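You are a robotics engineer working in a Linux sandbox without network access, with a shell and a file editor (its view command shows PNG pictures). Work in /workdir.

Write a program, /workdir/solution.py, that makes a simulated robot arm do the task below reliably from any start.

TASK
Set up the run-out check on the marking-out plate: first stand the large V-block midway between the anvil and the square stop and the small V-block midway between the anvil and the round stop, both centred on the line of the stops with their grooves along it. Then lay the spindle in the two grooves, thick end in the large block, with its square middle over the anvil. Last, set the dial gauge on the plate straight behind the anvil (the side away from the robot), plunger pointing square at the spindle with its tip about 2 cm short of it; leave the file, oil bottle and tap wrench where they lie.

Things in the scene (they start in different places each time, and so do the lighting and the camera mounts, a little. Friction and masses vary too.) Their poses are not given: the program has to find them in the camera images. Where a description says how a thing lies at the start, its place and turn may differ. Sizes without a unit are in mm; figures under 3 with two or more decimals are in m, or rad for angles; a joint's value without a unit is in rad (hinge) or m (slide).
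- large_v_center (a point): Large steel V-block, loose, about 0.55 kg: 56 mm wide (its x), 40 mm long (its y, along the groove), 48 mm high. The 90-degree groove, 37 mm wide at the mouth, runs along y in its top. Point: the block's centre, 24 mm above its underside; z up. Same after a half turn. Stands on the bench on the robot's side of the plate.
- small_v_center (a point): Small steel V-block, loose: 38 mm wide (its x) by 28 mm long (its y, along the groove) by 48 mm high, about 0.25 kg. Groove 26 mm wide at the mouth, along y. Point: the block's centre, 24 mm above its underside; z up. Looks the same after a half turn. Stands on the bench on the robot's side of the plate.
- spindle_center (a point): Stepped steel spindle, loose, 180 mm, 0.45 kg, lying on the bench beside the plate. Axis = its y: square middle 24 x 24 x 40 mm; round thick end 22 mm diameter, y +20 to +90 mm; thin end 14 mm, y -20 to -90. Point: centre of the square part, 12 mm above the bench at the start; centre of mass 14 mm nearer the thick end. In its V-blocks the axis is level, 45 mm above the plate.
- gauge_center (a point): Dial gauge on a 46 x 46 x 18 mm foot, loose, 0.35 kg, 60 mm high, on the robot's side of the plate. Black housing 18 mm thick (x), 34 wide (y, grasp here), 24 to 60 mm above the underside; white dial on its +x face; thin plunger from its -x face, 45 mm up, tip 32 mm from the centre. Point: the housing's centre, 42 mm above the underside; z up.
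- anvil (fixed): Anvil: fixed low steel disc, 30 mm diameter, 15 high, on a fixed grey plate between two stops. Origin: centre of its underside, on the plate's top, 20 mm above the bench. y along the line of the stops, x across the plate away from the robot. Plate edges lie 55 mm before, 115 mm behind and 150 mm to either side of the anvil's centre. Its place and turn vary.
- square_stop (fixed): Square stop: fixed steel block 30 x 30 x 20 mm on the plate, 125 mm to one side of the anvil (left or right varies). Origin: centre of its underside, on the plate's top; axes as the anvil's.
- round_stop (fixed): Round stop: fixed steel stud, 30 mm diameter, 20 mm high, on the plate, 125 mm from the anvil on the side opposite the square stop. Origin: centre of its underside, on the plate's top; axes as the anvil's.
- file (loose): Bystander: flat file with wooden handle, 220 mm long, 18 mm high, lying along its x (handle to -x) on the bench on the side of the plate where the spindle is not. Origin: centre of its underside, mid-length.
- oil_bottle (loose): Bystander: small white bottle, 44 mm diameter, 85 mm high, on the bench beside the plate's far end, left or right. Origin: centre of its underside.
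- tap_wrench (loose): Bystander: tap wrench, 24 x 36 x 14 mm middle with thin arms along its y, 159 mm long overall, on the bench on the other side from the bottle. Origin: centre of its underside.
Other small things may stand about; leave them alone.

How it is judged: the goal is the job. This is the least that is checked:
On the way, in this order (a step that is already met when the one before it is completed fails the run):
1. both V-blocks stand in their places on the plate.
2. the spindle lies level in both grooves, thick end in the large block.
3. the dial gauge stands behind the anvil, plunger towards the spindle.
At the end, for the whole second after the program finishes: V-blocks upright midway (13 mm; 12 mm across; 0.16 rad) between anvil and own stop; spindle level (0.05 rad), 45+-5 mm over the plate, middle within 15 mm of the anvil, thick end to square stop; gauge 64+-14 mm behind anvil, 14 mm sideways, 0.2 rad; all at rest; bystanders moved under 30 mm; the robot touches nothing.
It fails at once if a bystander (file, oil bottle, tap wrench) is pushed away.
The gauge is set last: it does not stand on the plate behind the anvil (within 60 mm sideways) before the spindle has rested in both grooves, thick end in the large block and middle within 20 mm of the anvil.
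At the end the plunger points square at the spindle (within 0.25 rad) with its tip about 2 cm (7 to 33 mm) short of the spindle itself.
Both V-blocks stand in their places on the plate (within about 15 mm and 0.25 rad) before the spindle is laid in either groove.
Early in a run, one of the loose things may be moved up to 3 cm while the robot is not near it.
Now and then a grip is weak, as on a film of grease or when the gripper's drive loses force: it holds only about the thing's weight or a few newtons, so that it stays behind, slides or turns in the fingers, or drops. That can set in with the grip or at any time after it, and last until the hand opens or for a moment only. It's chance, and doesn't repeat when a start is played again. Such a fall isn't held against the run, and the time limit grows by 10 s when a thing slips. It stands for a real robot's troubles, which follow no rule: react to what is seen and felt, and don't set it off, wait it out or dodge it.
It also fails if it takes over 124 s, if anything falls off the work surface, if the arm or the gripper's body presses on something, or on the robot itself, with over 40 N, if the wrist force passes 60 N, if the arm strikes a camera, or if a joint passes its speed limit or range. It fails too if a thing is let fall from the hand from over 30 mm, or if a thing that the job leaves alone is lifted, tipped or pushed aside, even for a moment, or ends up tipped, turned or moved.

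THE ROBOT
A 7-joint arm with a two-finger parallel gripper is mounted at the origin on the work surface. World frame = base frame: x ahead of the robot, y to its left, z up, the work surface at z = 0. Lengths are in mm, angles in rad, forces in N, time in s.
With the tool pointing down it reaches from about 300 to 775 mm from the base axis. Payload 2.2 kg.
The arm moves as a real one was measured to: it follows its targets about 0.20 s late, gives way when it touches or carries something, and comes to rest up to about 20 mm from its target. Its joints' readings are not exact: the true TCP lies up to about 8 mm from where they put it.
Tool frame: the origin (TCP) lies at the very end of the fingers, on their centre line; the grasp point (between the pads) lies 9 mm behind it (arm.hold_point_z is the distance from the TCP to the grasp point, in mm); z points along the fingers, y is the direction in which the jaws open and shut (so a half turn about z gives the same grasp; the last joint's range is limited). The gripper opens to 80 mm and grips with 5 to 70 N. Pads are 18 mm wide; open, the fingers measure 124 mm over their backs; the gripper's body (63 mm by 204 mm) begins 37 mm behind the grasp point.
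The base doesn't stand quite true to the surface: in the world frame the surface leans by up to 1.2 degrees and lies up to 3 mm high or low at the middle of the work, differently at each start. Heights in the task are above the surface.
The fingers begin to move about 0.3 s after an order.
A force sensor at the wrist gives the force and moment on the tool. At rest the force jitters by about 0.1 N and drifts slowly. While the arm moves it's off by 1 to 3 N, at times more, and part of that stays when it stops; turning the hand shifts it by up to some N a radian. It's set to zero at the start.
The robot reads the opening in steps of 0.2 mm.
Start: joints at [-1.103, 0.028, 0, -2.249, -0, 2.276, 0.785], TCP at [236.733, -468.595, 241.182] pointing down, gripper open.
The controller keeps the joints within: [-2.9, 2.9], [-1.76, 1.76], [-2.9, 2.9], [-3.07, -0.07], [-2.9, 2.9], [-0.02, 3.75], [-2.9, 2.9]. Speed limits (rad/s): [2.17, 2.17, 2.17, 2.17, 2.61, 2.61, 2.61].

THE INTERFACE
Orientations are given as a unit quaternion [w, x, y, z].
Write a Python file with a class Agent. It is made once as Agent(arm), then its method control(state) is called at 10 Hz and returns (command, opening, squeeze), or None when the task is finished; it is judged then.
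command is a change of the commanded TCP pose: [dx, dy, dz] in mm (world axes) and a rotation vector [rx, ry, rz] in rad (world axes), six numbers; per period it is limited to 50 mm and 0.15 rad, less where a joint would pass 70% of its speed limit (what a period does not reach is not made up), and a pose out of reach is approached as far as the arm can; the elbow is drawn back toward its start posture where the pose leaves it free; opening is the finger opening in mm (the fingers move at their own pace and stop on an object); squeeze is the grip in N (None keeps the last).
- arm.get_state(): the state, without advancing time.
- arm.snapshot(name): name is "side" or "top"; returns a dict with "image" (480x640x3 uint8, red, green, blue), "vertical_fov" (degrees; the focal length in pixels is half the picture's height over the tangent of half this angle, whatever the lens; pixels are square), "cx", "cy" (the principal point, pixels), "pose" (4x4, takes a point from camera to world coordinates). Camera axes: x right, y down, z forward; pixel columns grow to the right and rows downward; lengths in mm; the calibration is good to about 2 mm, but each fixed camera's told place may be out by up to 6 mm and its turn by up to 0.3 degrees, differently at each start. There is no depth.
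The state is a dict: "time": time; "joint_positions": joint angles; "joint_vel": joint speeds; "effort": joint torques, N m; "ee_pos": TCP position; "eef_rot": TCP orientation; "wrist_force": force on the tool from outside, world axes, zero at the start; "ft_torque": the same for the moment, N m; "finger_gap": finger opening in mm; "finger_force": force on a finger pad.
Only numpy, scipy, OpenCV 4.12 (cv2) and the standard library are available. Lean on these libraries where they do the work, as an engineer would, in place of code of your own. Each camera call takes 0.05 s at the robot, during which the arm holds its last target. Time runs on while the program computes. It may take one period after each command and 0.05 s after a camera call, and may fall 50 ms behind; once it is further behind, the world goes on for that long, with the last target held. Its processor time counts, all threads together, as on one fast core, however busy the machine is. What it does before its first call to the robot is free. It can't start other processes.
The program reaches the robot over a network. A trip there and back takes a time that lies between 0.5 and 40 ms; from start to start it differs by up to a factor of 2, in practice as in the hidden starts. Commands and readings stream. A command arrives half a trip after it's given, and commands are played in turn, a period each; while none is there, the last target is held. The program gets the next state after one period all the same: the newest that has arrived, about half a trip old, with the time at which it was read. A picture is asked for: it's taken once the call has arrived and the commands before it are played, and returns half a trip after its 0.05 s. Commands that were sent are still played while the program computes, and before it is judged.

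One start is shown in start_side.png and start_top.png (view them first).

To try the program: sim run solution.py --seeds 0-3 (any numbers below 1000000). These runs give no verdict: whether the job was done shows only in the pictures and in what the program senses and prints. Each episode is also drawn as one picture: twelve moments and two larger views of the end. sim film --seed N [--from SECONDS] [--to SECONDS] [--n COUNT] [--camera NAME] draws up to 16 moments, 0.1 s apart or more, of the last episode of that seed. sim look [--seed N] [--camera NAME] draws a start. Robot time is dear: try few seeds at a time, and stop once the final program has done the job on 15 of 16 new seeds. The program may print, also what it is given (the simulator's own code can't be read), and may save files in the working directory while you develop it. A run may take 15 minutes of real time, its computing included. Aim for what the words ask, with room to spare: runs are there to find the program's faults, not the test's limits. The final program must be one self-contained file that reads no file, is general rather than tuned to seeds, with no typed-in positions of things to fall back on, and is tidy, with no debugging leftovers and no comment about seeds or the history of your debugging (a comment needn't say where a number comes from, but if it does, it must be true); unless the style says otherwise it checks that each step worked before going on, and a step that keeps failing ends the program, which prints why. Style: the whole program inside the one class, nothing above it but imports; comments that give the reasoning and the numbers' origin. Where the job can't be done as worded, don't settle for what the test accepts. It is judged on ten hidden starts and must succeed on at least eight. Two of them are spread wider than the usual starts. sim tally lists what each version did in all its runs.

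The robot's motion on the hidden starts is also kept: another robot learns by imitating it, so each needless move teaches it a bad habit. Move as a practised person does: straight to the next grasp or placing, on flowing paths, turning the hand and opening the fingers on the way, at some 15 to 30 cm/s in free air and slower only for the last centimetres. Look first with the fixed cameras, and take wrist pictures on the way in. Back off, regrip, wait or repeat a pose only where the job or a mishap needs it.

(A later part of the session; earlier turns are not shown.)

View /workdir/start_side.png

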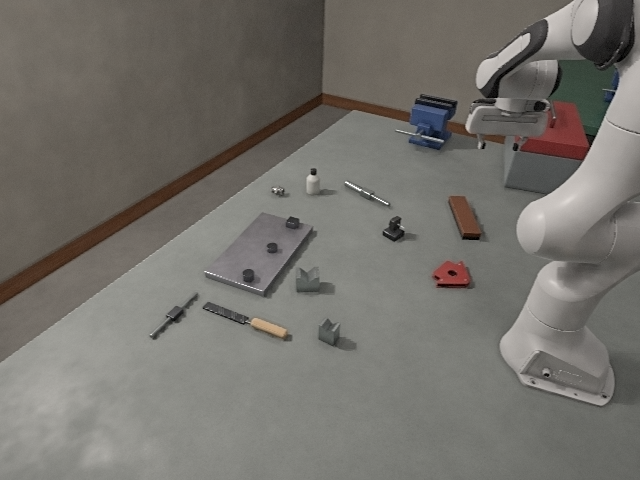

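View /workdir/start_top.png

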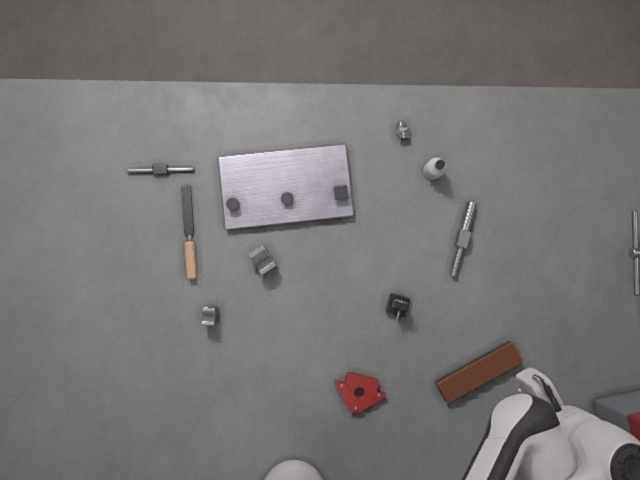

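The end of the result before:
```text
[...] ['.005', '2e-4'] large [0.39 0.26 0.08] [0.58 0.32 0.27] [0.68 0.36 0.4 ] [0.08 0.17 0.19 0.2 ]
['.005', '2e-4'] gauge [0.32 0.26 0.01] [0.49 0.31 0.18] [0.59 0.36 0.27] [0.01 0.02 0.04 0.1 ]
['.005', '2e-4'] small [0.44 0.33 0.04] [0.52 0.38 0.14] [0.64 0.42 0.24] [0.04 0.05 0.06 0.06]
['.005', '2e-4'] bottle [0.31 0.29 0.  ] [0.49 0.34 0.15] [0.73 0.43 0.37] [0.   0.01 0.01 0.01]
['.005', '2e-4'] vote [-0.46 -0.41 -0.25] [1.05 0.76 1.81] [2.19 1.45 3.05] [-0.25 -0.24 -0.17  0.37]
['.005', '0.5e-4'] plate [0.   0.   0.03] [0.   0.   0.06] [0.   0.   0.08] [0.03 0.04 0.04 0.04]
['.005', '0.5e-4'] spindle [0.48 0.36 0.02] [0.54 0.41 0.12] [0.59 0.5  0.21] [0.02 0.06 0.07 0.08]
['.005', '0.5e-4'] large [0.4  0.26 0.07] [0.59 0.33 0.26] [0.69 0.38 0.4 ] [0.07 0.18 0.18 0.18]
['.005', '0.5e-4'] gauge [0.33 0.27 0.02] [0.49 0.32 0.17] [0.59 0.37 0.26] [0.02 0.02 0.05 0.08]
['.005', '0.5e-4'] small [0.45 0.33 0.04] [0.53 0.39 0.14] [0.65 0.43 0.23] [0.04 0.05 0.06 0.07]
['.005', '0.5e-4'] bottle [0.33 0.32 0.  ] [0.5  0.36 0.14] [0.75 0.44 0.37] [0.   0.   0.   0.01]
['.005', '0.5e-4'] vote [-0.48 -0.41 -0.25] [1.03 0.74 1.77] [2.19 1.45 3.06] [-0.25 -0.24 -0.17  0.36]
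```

```bash
cd /workdir; sed -i 's/M0=.03;E0=1e-4/M0=.012;E0=1e-4/' vis.py; sed -i "s/for k in range(20)/for k in (9,10,16,19,24,31,34,13)/; s/('large','small','gauge','spindle')/('large','bottle','gauge','spindle')/; s/for j in range(3): .*/cv2.imwrite('pics\/t0.png',np.vstack(tiles))/; s/(48,2.5)/(40,3)/" tv.py; sed -i 's/^    p,t,s=A.edges/    if name=="spindle": return im\n    p,t,s=A.edges/' tv.py; OMP_NUM_THREADS=1 python3 tv.py | grep -E "^[0-9]|spindle|large"
```

View /workdir/pics/t0.png

```text
9 0.91 {'plate+': 0.76, 'plate-': 0.82, 'side': (array([ 16.1, -17.7]), 0.71, np.float64(0.012))}
    spindle [ 517.8 -287.9   15.8] 1.83 [0.45, 0.36, 0.35, 0.32] [636, 631, 215]
    large [527.  -44.1  28.9] 3.0 [0.53, 0.3, 0.27, 0.25] [109, 192, 45]
10 0.76 {'plate+': 0.84, 'plate-': 0.79, 'side': (array([ 2. , -9.6]), 0.68, np.float64(0.0))}
    spindle [486.5 381.6  18.3] 4.8 [0.5, 0.39, 0.33, 0.32] [725, 733, 199]
    large [474.  105.9  27. ] 0.37 [0.54, 0.33, 0.27, 0.27] [550, 305, 507]
16 0.76 {'plate+': 0.85, 'plate-': 0.79, 'side': (array([-13.,   3.]), 0.62, np.float64(0.008))}
    spindle [ 523.9 -378.8    5.2] 1.78 [0.56, 0.35, 0.35, 0.33] [730, 714, 708]
    large [ 473.5 -180.3   26.1] 0.23 [0.57, 0.31, 0.3, 0.24] [325, 198, 392]
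19 0.68 {'plate+': 0.86, 'plate-': 0.81, 'side': (array([-3.6,  6.5]), 0.74, np.float64(-0.008))}
    spindle [617.7 305.6  14.5] 5.01 [0.46, 0.35, 0.35, 0.29] [708, 700, 283]
    large [443.  161.8  22. ] 2.47 [0.64, 0.28, 0.27, 0.26] [310, 36, 540]
24 0.69 {'plate+': 0.82, 'plate-': 0.87, 'side': (array([-8.4, 16.1]), 0.72, np.float64(-0.008))}
    spindle [ 579.5 -393.4    7.6] 4.62 [0.48, 0.39, 0.37, 0.35] [704, 701, 145]
    large [504.  -25.1  22.8] 0.34 [0.58, 0.32, 0.29, 0.28] [135, 184, 224]
31 0.70 {'plate+': 0.89, 'plate-': 0.83, 'side': (array([10.9,  5.5]), 0.64, np.float64(0.007))}
    spindle [ 518.8 -294.4    9.9] 7.79 [0.52, 0.4, 0.36, 0.35] [635, 594, 597]
    large [442.6 131.4  21.9] 0.36 [0.5, 0.33, 0.33, 0.28] [512, 510, 127]
34 0.70 {'plate+': 0.81, 'plate-': 0.87, 'side': (array([ 4.5, -7. ]), 0.65, np.float64(-0.005))}
    spindle [ 545.1 -277.6   10.4] 7.77 [0.48, 0.35, 0.29, 0.28] [578, 579, 40]
    large [ 389.1 -227.    24.8] 2.65 [0.52, 0.3, 0.27, 0.23] [372, 45, 197]
13 0.69 {'plate+': 0.86, 'plate-': 0.81, 'side': (array([10.9,  0. ]), 0.65, np.float64(0.005))}
    spindle [ 478.4 -339.9   12.9] 7.89 [0.5, 0.38, 0.37, 0.34] [715, 728, 715]
    large [487.5 -58.6  28.4] 2.8 [0.53, 0.34, 0.27, 0.24] [362, 373, 92]
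```

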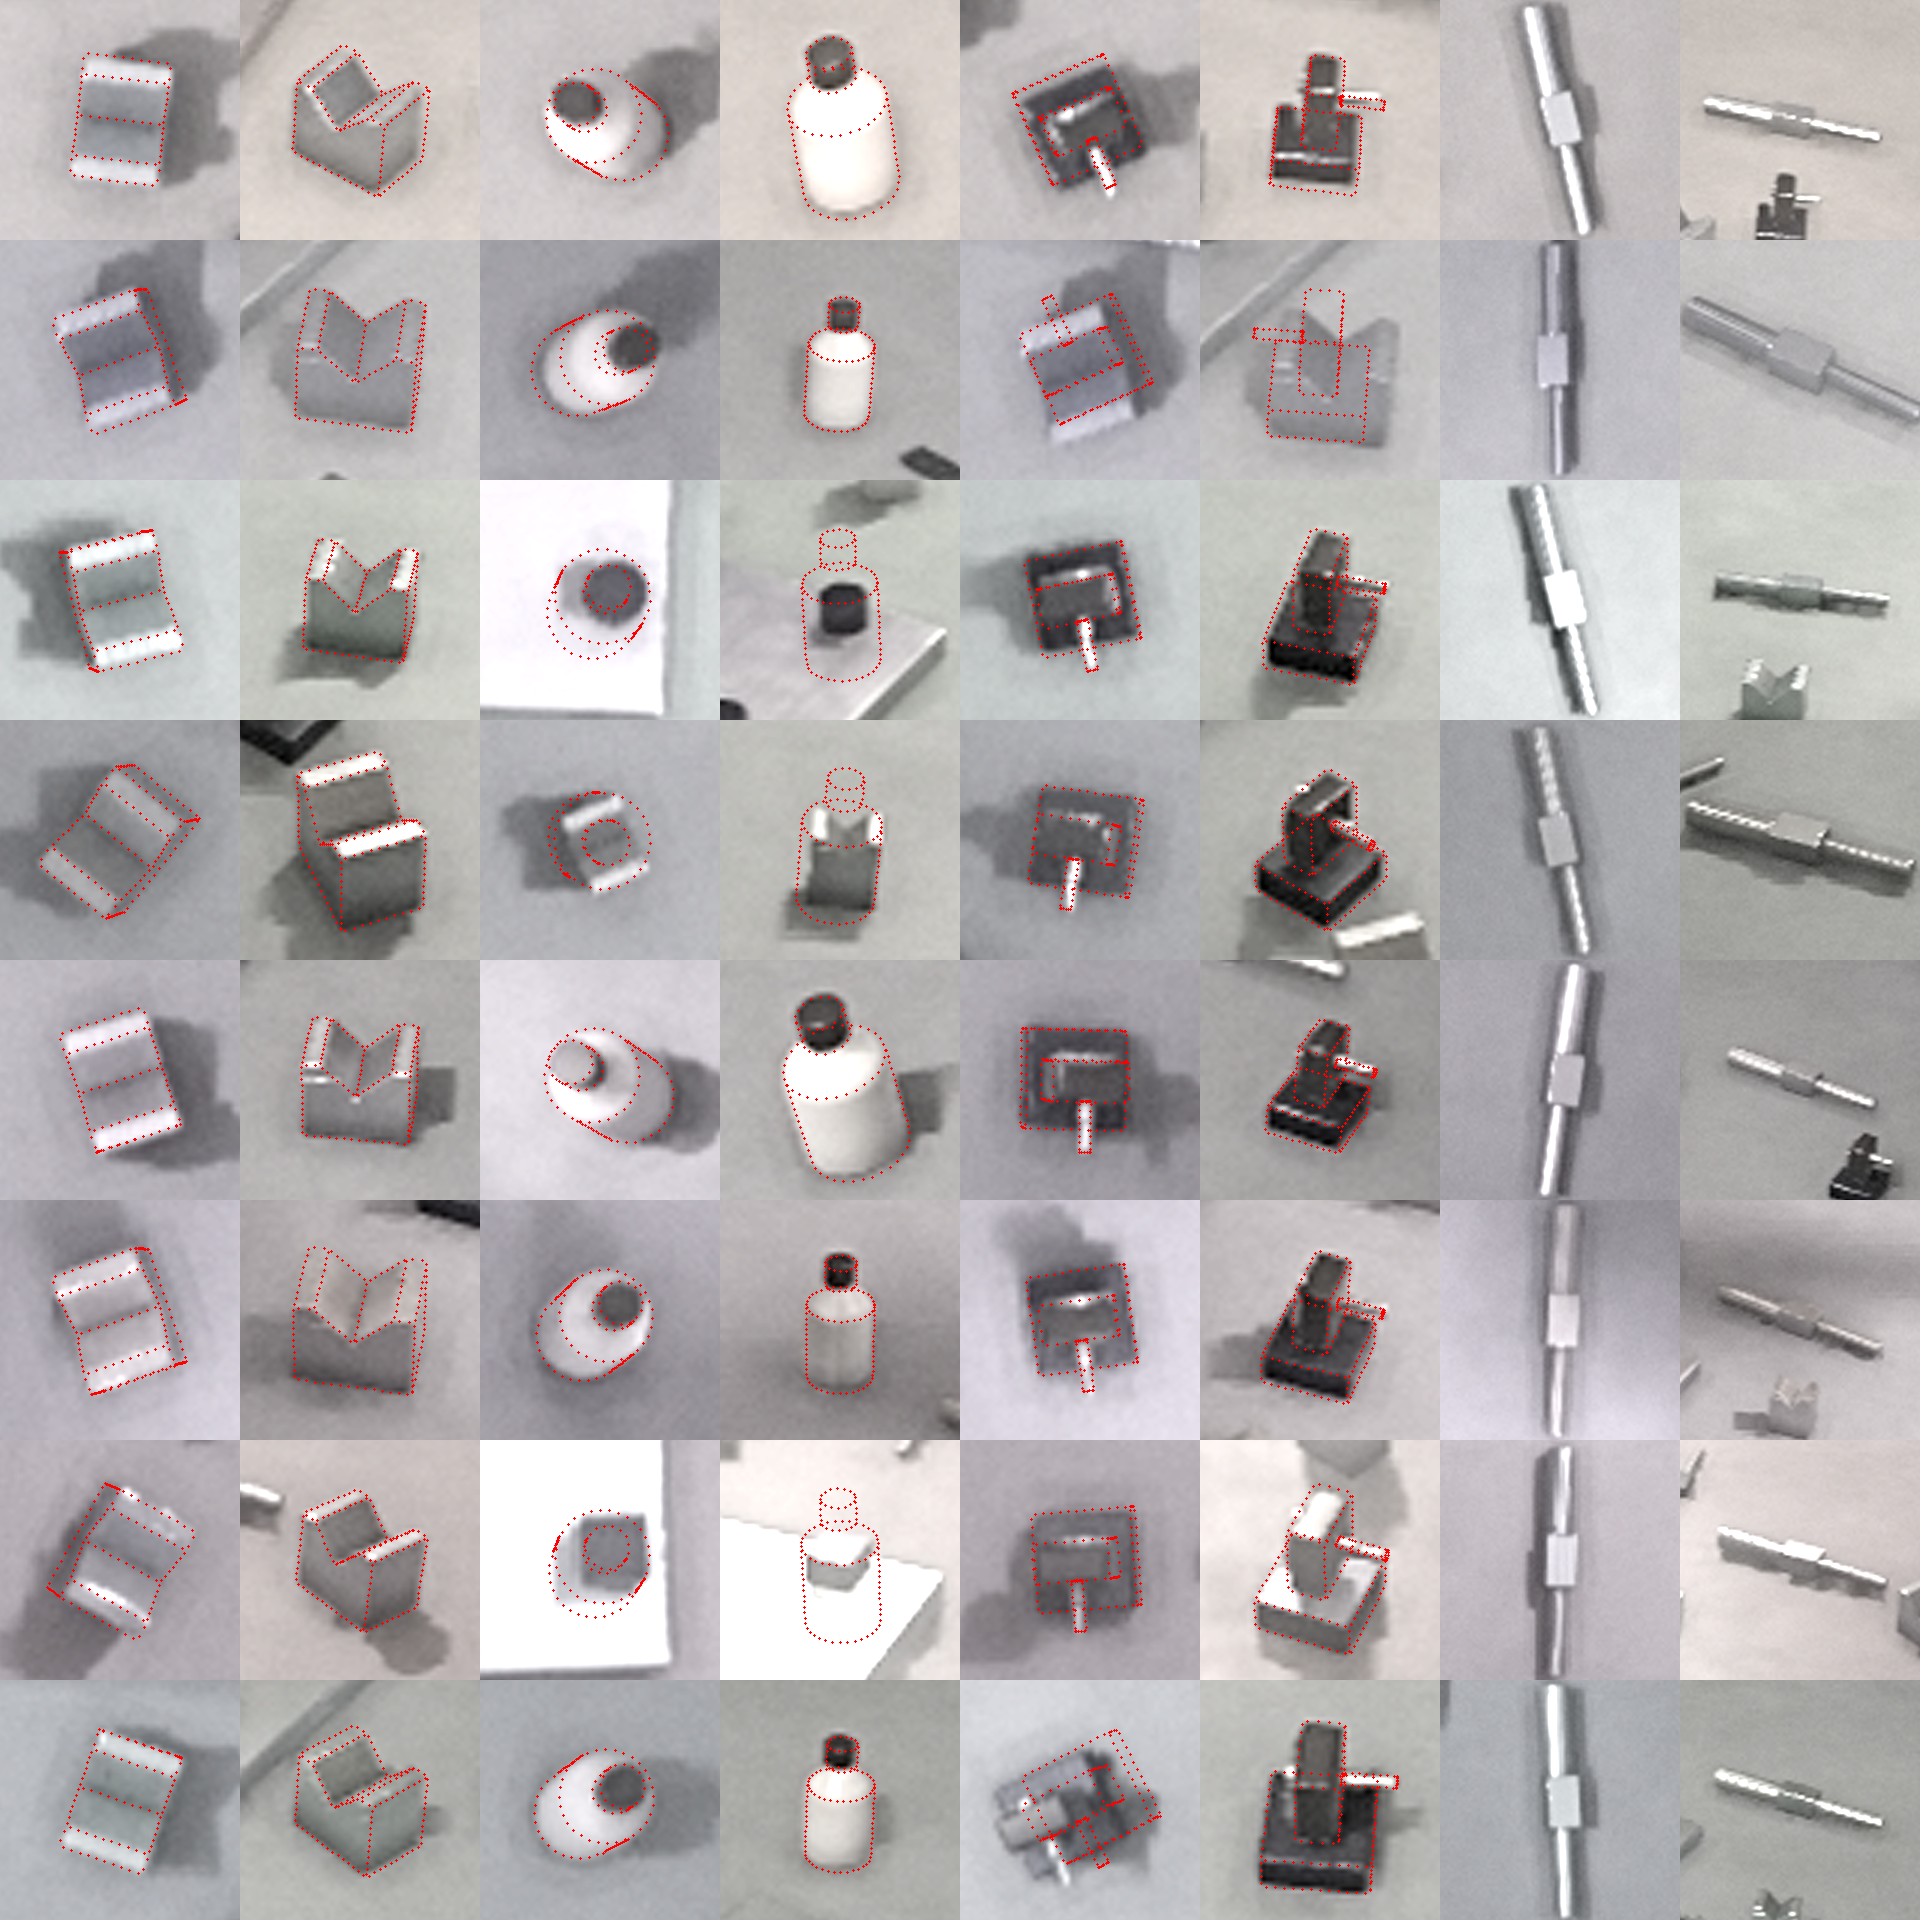

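```bash
cd /workdir; python3 - <<'E'
s=open('vis.py').read()
i=s.index('    def bench_map'); j=s.index('    def sample')
s=s[:i]+'''    def bench_map(self, top):
        corners = np.array([[0, 0], [300, 0], [300, 200], [0, 200]], np.float32)
        pix = self.project(top, np.c_[self.MAP_ORIGIN + corners[:, ::-1] * self.CELL, [25] * 4])
        h = cv2.getPerspectiveTransform(np.float32(np.c_[pix.real, pix.imag]), corners)
        flat, tint = (cv2.warpPerspective(im, h, self.MAP_SHAPE[::-1], borderMode=cv2.BORDER_REPLICATE) for im in (top.grey, cv2.subtract(top.image[...,0], top.image[...,2])))
        xy = self.MAP_ORIGIN + np.moveaxis(np.indices(self.MAP_SHAPE), 0, -1) * self.CELL
        r = np.hypot(xy[...,0], xy[...,1])
        free = (r > 260) & (r < 900) & (abs(xy[...,1])<540) & (cv2.dilate(cv2.blur(tint,(3,3)), np.ones((9,9)))<35)
        return Record(field=self.edge_field(flat), xy=xy, free=free)

    def peaks(self, m, values, count):
        values = np.where(m.free, values, 0)
        cells = np.argwhere((values == cv2.dilate(values, np.ones((15, 15)))) & (values > 0))
        return [tuple(c) for c in cells[np.argsort(-values[tuple(cells.T)])[:count]]]
    def blobs(self, m, count):
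        field = self.blur(m.field, 0.7)
        v = cv2.GaussianBlur(abs(field), (0, 0), 5) - abs(self.blur(field, 5))
        return [m.xy[c] for c in self.peaks(m, v, count)]
    def proposals(self, name, m, count):
        spectrum = fft.fft2(self.blur(m.field, 0.7))
        maps = np.array([fft.ifft2(spectrum * s).real for s in self.stencils[name]])
        return [(m.xy[c], self.turns(name)[maps[:, c[0], c[1]].argmax()]) for c in self.peaks(m, maps.max(0), count)]

'''+s[j:]
i=s.index('    def thick_vote'); j=s.index('    def tone')
s=s[:i]+'''    def thick_vote(self, views, fit):
        axis = self.yawed(fit.yaw)[0][:, 1]; out=[]
        for v in views:
            across = np.cross(axis, v.eye - fit.pos); across /= np.linalg.norm(across)
            u = np.linspace(-self.U, self.U, 21)
            def profiles(end, r):
                pts = fit.pos + axis * end * np.linspace(32, 82, 18)[:, None, None,None] + across * (u * r + np.arange(-self.O,self.O+.1,.5)[:,None])[..., None]
                return self.sample(v, v.grey, pts).mean(0)
            def misfit(end):
                a,b=profiles(end,11),profiles(-end,7)
                k=np.arange(len(a))
                return np.where(abs(k[:,None]-k)<=self.D,np.sqrt(((a[:,None]-b)**2).mean(-1)),9).min()
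            out.append(np.log(misfit(-1) / misfit(1)))
        return np.array(out)
    U=1.25;O=4;D=3
'''+s[j:]
i=s.index('    def survey')
s=s[:i]+'''    def survey(self, top, side):
        m = self.bench_map(top); V=[top,side]
        xy, yaw = self.proposals("plate+", m, 1)[0]
        fits = {n: self.refine(n, [top], self.best(n, [top], np.r_[xy,20], yaw + np.array([-.02, 0, .02]), self.grid(2, 3), True)) for n in ("plate+", "plate-")}
        pn = max(fits, key=lambda n: fits[n].score)
        self.dbg = {n: round(f.score, 2) for n, f in fits.items()}
        plate = fits[pn]
        f2 = self.refine(pn, [side], self.best(pn, [side], plate.pos, plate.yaw + np.array([-.02, 0, .02]), self.grid(2.5, 12), True))
        self.side_fix[:3] = plate.pos - f2.pos
        self.aim(side)
        found = {pn: plate}
        loc=(m.xy-plate.pos[:2])@self.yawed(plate.yaw)[0][:2,:2]
        m.free &= (abs(loc[...,0]-30)>95)|(abs(loc[...,1])>160)
        self.cands = {}
        c=[self.refine('spindle',V,self.best('spindle',V,np.r_[xy,12],yaw + np.add.outer([0, np.pi], [-.04, 0, .04]).ravel(),self.grid(2.5, 3, (-3, 0, 3)),True),2) for xy,yaw in self.proposals('spindle',m,5)]
        for f in c: f.score-=0.01*max(0,self.tone('spindle',V,f)[2]-10)
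        c.sort(key=lambda f: -f.score); self.cands['spindle']=c; found['spindle']=c[0]
        seeds=self.blobs(m,14)
        for name in ("large", "gauge", "bottle","small"):
            c = [self.best(name, V, np.r_[xy,self.HALF[name]], self.turns(name), self.grid(3.5, 6), True) for xy in seeds]
            for f,i in zip(c,range(99)): f.i=i
            c.sort(key=lambda f: -f.score)
            c2=[]
            for f in c[:3]:
                g=self.refine(name, V, self.best(name,V,f.pos,f.yaw+np.array([-.1,0,.1]),self.grid(2,2,(-6,-3,0,3,6)),True), 2); g.i=f.i; c2.append(g)
            c2.sort(key=lambda f: -f.score)
            self.cands[name] = c2+c[3:]
            found[name] = c2[0]
            seeds=[s for s in seeds if np.hypot(*(s-c2[0].pos[:2]))>35]
        return found
'''
s=s.replace("for n in self.shapes}","for n in ('plate+','spindle')}")
open('vis.py','w').write(s)
E
cat > tv2.py <<'E'
import pickle,cv2,numpy as np,sys,time
from vis import Agent
np.set_printoptions(suppress=True,precision=2,linewidth=200)
A=Agent(); M={}
for k in range(40):
    d=pickle.load(open('data/s%03d.pkl'%k,'rb')); A.side_fix[:]=0
    t=time.process_time();V=A.view('top',d['top']),A.view('side',d['side']); F=A.survey(*V)
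    line='%d %.2f'%(k,time.process_time()-t)
    for n,c in A.cands.items():
        o=[f for f in c if np.hypot(*(f.pos-c[0].pos)[:2])>40][0]
        M.setdefault(n,[]).append((c[0].score,o.score,c[0].score-o.score))
        line+=' | %s %.2f %.2f #%d z%+.0f'%(n[:2],c[0].score,o.score,getattr(c[0],'i',0),c[0].pos[2]-A.HALF[n])
    f=F['spindle']
    for A.U,A.O,A.D in[(u,o,dd) for u in (1.0,1.25,1.5) for o in (2,4) for dd in (1,3)]:
        vote=A.thick_vote(V,f)*np.sign(-np.sin(f.yaw)); M.setdefault(str((A.U,A.O,A.D)),[]).append((*vote,vote.sum()))
    print(line,round(np.sin(F['gauge'].yaw),2),np.cos(F['gauge'].yaw)>0)
for n,m in M.items(): m=np.array(m); print(n,m.min(0),m.mean(0),m.max(0),np.sort(m[:,2])[:4],np.argsort(m[:,2])[:4])
E
OMP_NUM_THREADS=1 python3 tv2.py
```

```text
0 1.08 | sp 0.52 0.33 #0 z-4 | la 0.57 0.31 #1 z+8 | ga 0.47 0.29 #4 z+5 | bo 0.60 0.36 #1 z+9 | sm 0.49 0.22 #0 z+10 0.16 True
1 1.08 | sp 0.52 0.32 #0 z+1 | la 0.52 0.33 #4 z+4 | ga 0.42 0.29 #4 z+1 | bo 0.70 0.36 #1 z-3 | sm 0.54 0.27 #0 z+6 -0.3 True
2 1.08 | sp 0.47 0.34 #0 z-7 | la 0.52 0.26 #2 z-2 | ga 0.45 0.23 #1 z+2 | bo 0.59 0.24 #2 z+8 | sm 0.47 0.18 #2 z+3 -0.34 True
3 1.10 | sp 0.48 0.33 #0 z-2 | la 0.57 0.28 #5 z-4 | ga 0.48 0.33 #0 z-3 | bo 0.63 0.34 #1 z+4 | sm 0.51 0.22 #1 z-1 -0.42 True
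4 0.93 | sp 0.48 0.35 #0 z+2 | la 0.55 0.34 #2 z+4 | ga 0.48 0.25 #1 z+4 | bo 0.66 0.30 #0 z-3 | sm 0.48 0.23 #0 z+2 -0.15 True
5 0.70 | sp 0.49 0.40 #0 z-6 | la 0.57 0.31 #0 z+1 | ga 0.53 0.26 #5 z+6 | bo 0.67 0.35 #2 z+8 | sm 0.53 0.23 #0 z+0 0.36 True
6 0.86 | sp 0.53 0.34 #0 z-0 | la 0.57 0.30 #7 z+0 | ga 0.52 0.26 #1 z+1 | bo 0.65 0.24 #0 z-1 | sm 0.42 0.22 #2 z+2 -0.32 True
7 1.04 | sp 0.50 0.36 #0 z-5 | la 0.59 0.28 #0 z-2 | ga 0.49 0.22 #0 z-2 | bo 0.60 0.31 #1 z+6 | sm 0.51 0.24 #4 z-6 0.12 True
8 1.01 | sp 0.51 0.34 #0 z+2 | la 0.49 0.29 #1 z+4 | ga 0.49 0.26 #2 z+0 | bo 0.65 0.29 #0 z-0 | sm 0.51 0.25 #0 z-4 0.1 True
9 0.89 | sp 0.45 0.32 #0 z+3 | la 0.53 0.30 #5 z+4 | ga 0.46 0.23 #1 z+3 | bo 0.59 0.35 #1 z-1 | sm 0.51 0.26 #0 z+7 0.36 True
10 0.66 | sp 0.51 0.32 #0 z+5 | la 0.55 0.32 #1 z+4 | ga 0.33 0.29 #6 z+5 | bo 0.70 0.30 #0 z-6 | sm 0.44 0.23 #1 z+3 -0.12 True
11 0.70 | sp 0.52 0.34 #0 z-5 | la 0.52 0.36 #1 z-2 | ga 0.54 0.24 #1 z+2 | bo 0.63 0.27 #0 z+1 | sm 0.48 0.23 #0 z+1 0.34 True
12 0.84 | sp 0.52 0.34 #0 z-5 | la 0.61 0.33 #3 z-4 | ga 0.57 0.31 #0 z+2 | bo 0.55 0.38 #1 z+7 | sm 0.46 0.23 #0 z+6 -0.02 True
13 0.81 | sp 0.50 0.37 #0 z+1 | la 0.54 0.34 #1 z+4 | ga 0.47 0.27 #1 z+10 | bo 0.70 0.33 #0 z-4 | sm 0.47 0.23 #2 z+5 0.44 True
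14 0.70 | sp 0.52 0.35 #0 z-2 | la 0.50 0.33 #0 z+0 | ga 0.53 0.30 #1 z-1 | bo 0.60 0.33 #3 z+0 | sm 0.46 0.27 #4 z-1 -0.28 True
15 0.69 | sp 0.51 0.34 #0 z-5 | la 0.60 0.28 #0 z-0 | ga 0.40 0.29 #6 z-1 | bo 0.45 0.37 #3 z-1 | sm 0.59 0.21 #0 z+5 -0.16 True
16 0.67 | sp 0.56 0.35 #0 z-5 | la 0.58 0.30 #8 z+2 | ga 0.49 0.27 #0 z+1 | bo 0.60 0.28 #0 z+5 | sm 0.50 0.25 #2 z-2 0.18 True
17 0.73 | sp 0.51 0.33 #0 z-5 | la 0.56 0.28 #0 z+1 | ga 0.42 0.28 #2 z-2 | bo 0.63 0.30 #1 z+4 | sm 0.53 0.21 #1 z-0 -0.15 True
18 0.73 | sp 0.56 0.32 #0 z-7 | la 0.54 0.29 #0 z-2 | ga 0.56 0.29 #1 z-5 | bo 0.67 0.30 #1 z+4 | sm 0.45 0.20 #0 z-2 0.12 True
19 0.71 | sp 0.46 0.37 #0 z+1 | la 0.64 0.29 #4 z-4 | ga 0.49 0.31 #6 z-1 | bo 0.59 0.34 #1 z-0 | sm 0.58 0.24 #6 z-4 -0.15 True
20 0.70 | sp 0.49 0.34 #0 z-5 | la 0.61 0.27 #3 z+4 | ga 0.49 0.26 #1 z+5 | bo 0.64 0.33 #0 z+0 | sm 0.46 0.22 #0 z-3 0.38 True
21 0.71 | sp 0.54 0.33 #0 z+3 | la 0.57 0.27 #8 z+6 | ga 0.47 0.22 #0 z+3 | bo 0.51 0.32 #0 z+0 | sm 0.49 0.20 #1 z+4 -0.08 True
22 0.74 | sp 0.50 0.33 #0 z+3 | la 0.59 0.33 #0 z+6 | ga 0.49 0.23 #0 z+4 | bo 0.66 0.28 #0 z-0 | sm 0.52 0.25 #0 z+7 0.28 True
23 0.69 | sp 0.50 0.38 #0 z-2 | la 0.62 0.29 #8 z-1 | ga 0.45 0.34 #2 z-2 | bo 0.60 0.34 #0 z-4 | sm 0.53 0.32 #0 z+2 0.05 True
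24 0.72 | sp 0.47 0.35 #0 z-2 | la 0.58 0.32 #8 z-1 | ga 0.50 0.25 #2 z-6 | bo 0.62 0.33 #1 z+5 | sm 0.54 0.20 #0 z-0 0.0 True
25 0.72 | sp 0.49 0.34 #0 z-7 | la 0.59 0.29 #1 z+0 | ga 0.44 0.25 #0 z+2 | bo 0.47 0.34 #2 z+3 | sm 0.50 0.29 #0 z-1 -0.16 True
26 0.74 | sp 0.52 0.33 #0 z+5 | la 0.51 0.32 #5 z+4 | ga 0.48 0.21 #2 z+1 | bo 0.65 0.26 #0 z-3 | sm 0.49 0.23 #0 z-0 0.08 True
27 0.70 | sp 0.47 0.37 #0 z-6 | la 0.58 0.32 #0 z+1 | ga 0.52 0.25 #2 z-4 | bo 0.57 0.35 #2 z-2 | sm 0.52 0.24 #0 z-5 0.4 True
28 0.67 | sp 0.54 0.34 #0 z+5 | la 0.64 0.32 #4 z-3 | ga 0.47 0.19 #4 z-1 | bo 0.61 0.36 #1 z+2 | sm 0.52 0.26 #0 z-3 0.43 True
29 0.79 | sp 0.49 0.33 #0 z-4 | la 0.54 0.29 #0 z-1 | ga 0.49 0.24 #1 z+2 | bo 0.26 0.26 #0 z-10 | sm 0.45 0.22 #0 z+0 -0.24 True
30 0.65 | sp 0.50 0.36 #0 z-7 | la 0.61 0.28 #9 z+2 | ga 0.54 0.24 #1 z+3 | bo 0.57 0.35 #1 z+8 | sm 0.62 0.23 #1 z-5 -0.2 True
31 0.70 | sp 0.52 0.38 #0 z-2 | la 0.49 0.33 #5 z-2 | ga 0.52 0.23 #2 z-4 | bo 0.68 0.33 #0 z-1 | sm 0.42 0.23 #0 z-5 0.16 True
32 0.65 | sp 0.52 0.38 #0 z+0 | la 0.57 0.29 #0 z-1 | ga 0.47 0.25 #0 z+1 | bo 0.60 0.30 #1 z+4 | sm 0.46 0.22 #1 z-1 -0.3 True
33 0.77 | sp 0.48 0.30 #0 z+0 | la 0.47 0.28 #4 z+6 | ga 0.39 0.27 #2 z+4 | bo 0.64 0.30 #0 z+0 | sm 0.48 0.24 #2 z+5 -0.2 True
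34 0.69 | sp 0.48 0.31 #0 z-2 | la 0.53 0.30 #9 z+2 | ga 0.51 0.24 #1 z+2 | bo 0.62 0.30 #0 z+2 | sm 0.52 0.24 #4 z+0 0.12 True
35 0.68 | sp 0.49 0.35 #0 z-6 | la 0.37 0.26 #3 z-3 | ga 0.47 0.27 #1 z+4 | bo 0.66 0.26 #0 z+6 | sm 0.46 0.24 #1 z-1 -0.24 True
36 0.71 | sp 0.54 0.34 #0 z+1 | la 0.53 0.29 #7 z+3 | ga 0.49 0.24 #0 z+5 | bo 0.61 0.34 #0 z+2 | sm 0.50 0.27 #0 z+1 -0.28 True
37 0.74 | sp 0.50 0.33 #0 z+7 | la 0.54 0.31 #5 z+2 | ga 0.51 0.24 #2 z+8 | bo 0.66 0.27 #1 z-6 | sm 0.49 0.22 #2 z+6 0.3 True
38 0.71 | sp 0.50 0.28 #0 z-5 | la 0.65 0.26 #0 z-7 | ga 0.52 0.29 #1 z-2 | bo 0.63 0.35 #1 z-4 | sm 0.49 0.29 #0 z-2 -0.1 True
39 0.65 | sp 0.50 0.36 #0 z-7 | la 0.63 0.32 #1 z-3 | ga 0.47 0.27 #2 z+2 | bo 0.46 0.36 #2 z-6 | sm 0.55 0.25 #0 z-5 -0.3 True
spindle [0.45 0.28 0.09] [0.5  0.34 0.16] [0.56 0.4  0.24] [0.09 0.09 0.1  0.11] [19  5 27 24]
large [0.37 0.26 0.11] [0.56 0.3  0.26] [0.65 0.36 0.39] [0.11 0.16 0.16 0.17] [35 11 31 14]
gauge [0.33 0.19 0.04] [0.48 0.26 0.22] [0.57 0.34 0.3 ] [0.04 0.1  0.11 0.13] [10 15 23 33]
bottle [0.26 0.24 0.  ] [0.6  0.32 0.29] [0.7  0.38 0.41] [0.   0.08 0.1  0.13] [29 15 39 25]
small [0.42 0.18 0.19] [0.5  0.24 0.26] [0.62 0.32 0.39] [0.19 0.19 0.2  0.2 ] [14 31  6 38]
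(1.0, 2, 1) [-0.42 -0.28 -0.46] [0.8  0.81 1.61] [2.27 1.96 3.99] [-0.46 -0.22 -0.12 -0.06] [19 39 22 34]
(1.0, 2, 3) [-0.42 -0.25 -0.37] [0.89 0.88 1.77] [2.27 2.22 4.18] [-0.37 -0.07 -0.01  0.07] [19 26 35 34]
(1.0, 4, 1) [-0.42 -0.45 -0.31] [0.82 0.86 1.68] [2.06 1.75 3.68] [-0.31 -0.11  0.08  0.08] [19 34 26 22]
(1.0, 4, 3) [-0.42 -0.28 -0.19] [0.87 0.91 1.78] [2.06 2.   3.84] [-0.19  0.03  0.09  0.26] [19 34 26 35]
(1.25, 2, 1) [-0.26 -0.3  -0.46] [0.85 0.8  1.65] [2.29 1.79 3.81] [-0.46  0.06  0.07  0.25] [19 34 22 31]
(1.25, 2, 3) [-0.26 -0.23 -0.36] [0.93 0.86 1.79] [2.29 1.85 4.14] [-0.36  0.2   0.24  0.25] [19 34 31 26]
(1.25, 4, 1) [-0.26 -0.24 -0.37] [0.92 0.86 1.78] [2.23 1.77 3.7 ] [-0.37  0.08  0.2   0.26] [19 34 22 31]
(1.25, 4, 3) [-0.26 -0.18 -0.2 ] [0.97 0.93 1.9 ] [2.23 1.82 4.02] [-0.2   0.27  0.34  0.34] [19 34 31 11]
(1.5, 2, 1) [-0.21 -0.24 -0.45] [0.84 0.8  1.64] [1.93 1.77 3.28] [-0.45  0.04  0.11  0.56] [19 22 34 31]
(1.5, 2, 3) [-0.13 -0.19 -0.32] [0.9  0.85 1.75] [1.92 1.76 3.44] [-0.32  0.24  0.28  0.53] [19 34 22 31]
(1.5, 4, 1) [-0.13 -0.21 -0.35] [0.91 0.84 1.76] [1.93 1.76 3.34] [-0.35  0.22  0.3   0.56] [19 22 34 31]
(1.5, 4, 3) [-0.03 -0.15 -0.18] [0.97 0.89 1.86] [2.05 1.76 3.55] [-0.18  0.49  0.55  0.6 ] [19 34 22 11]
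```

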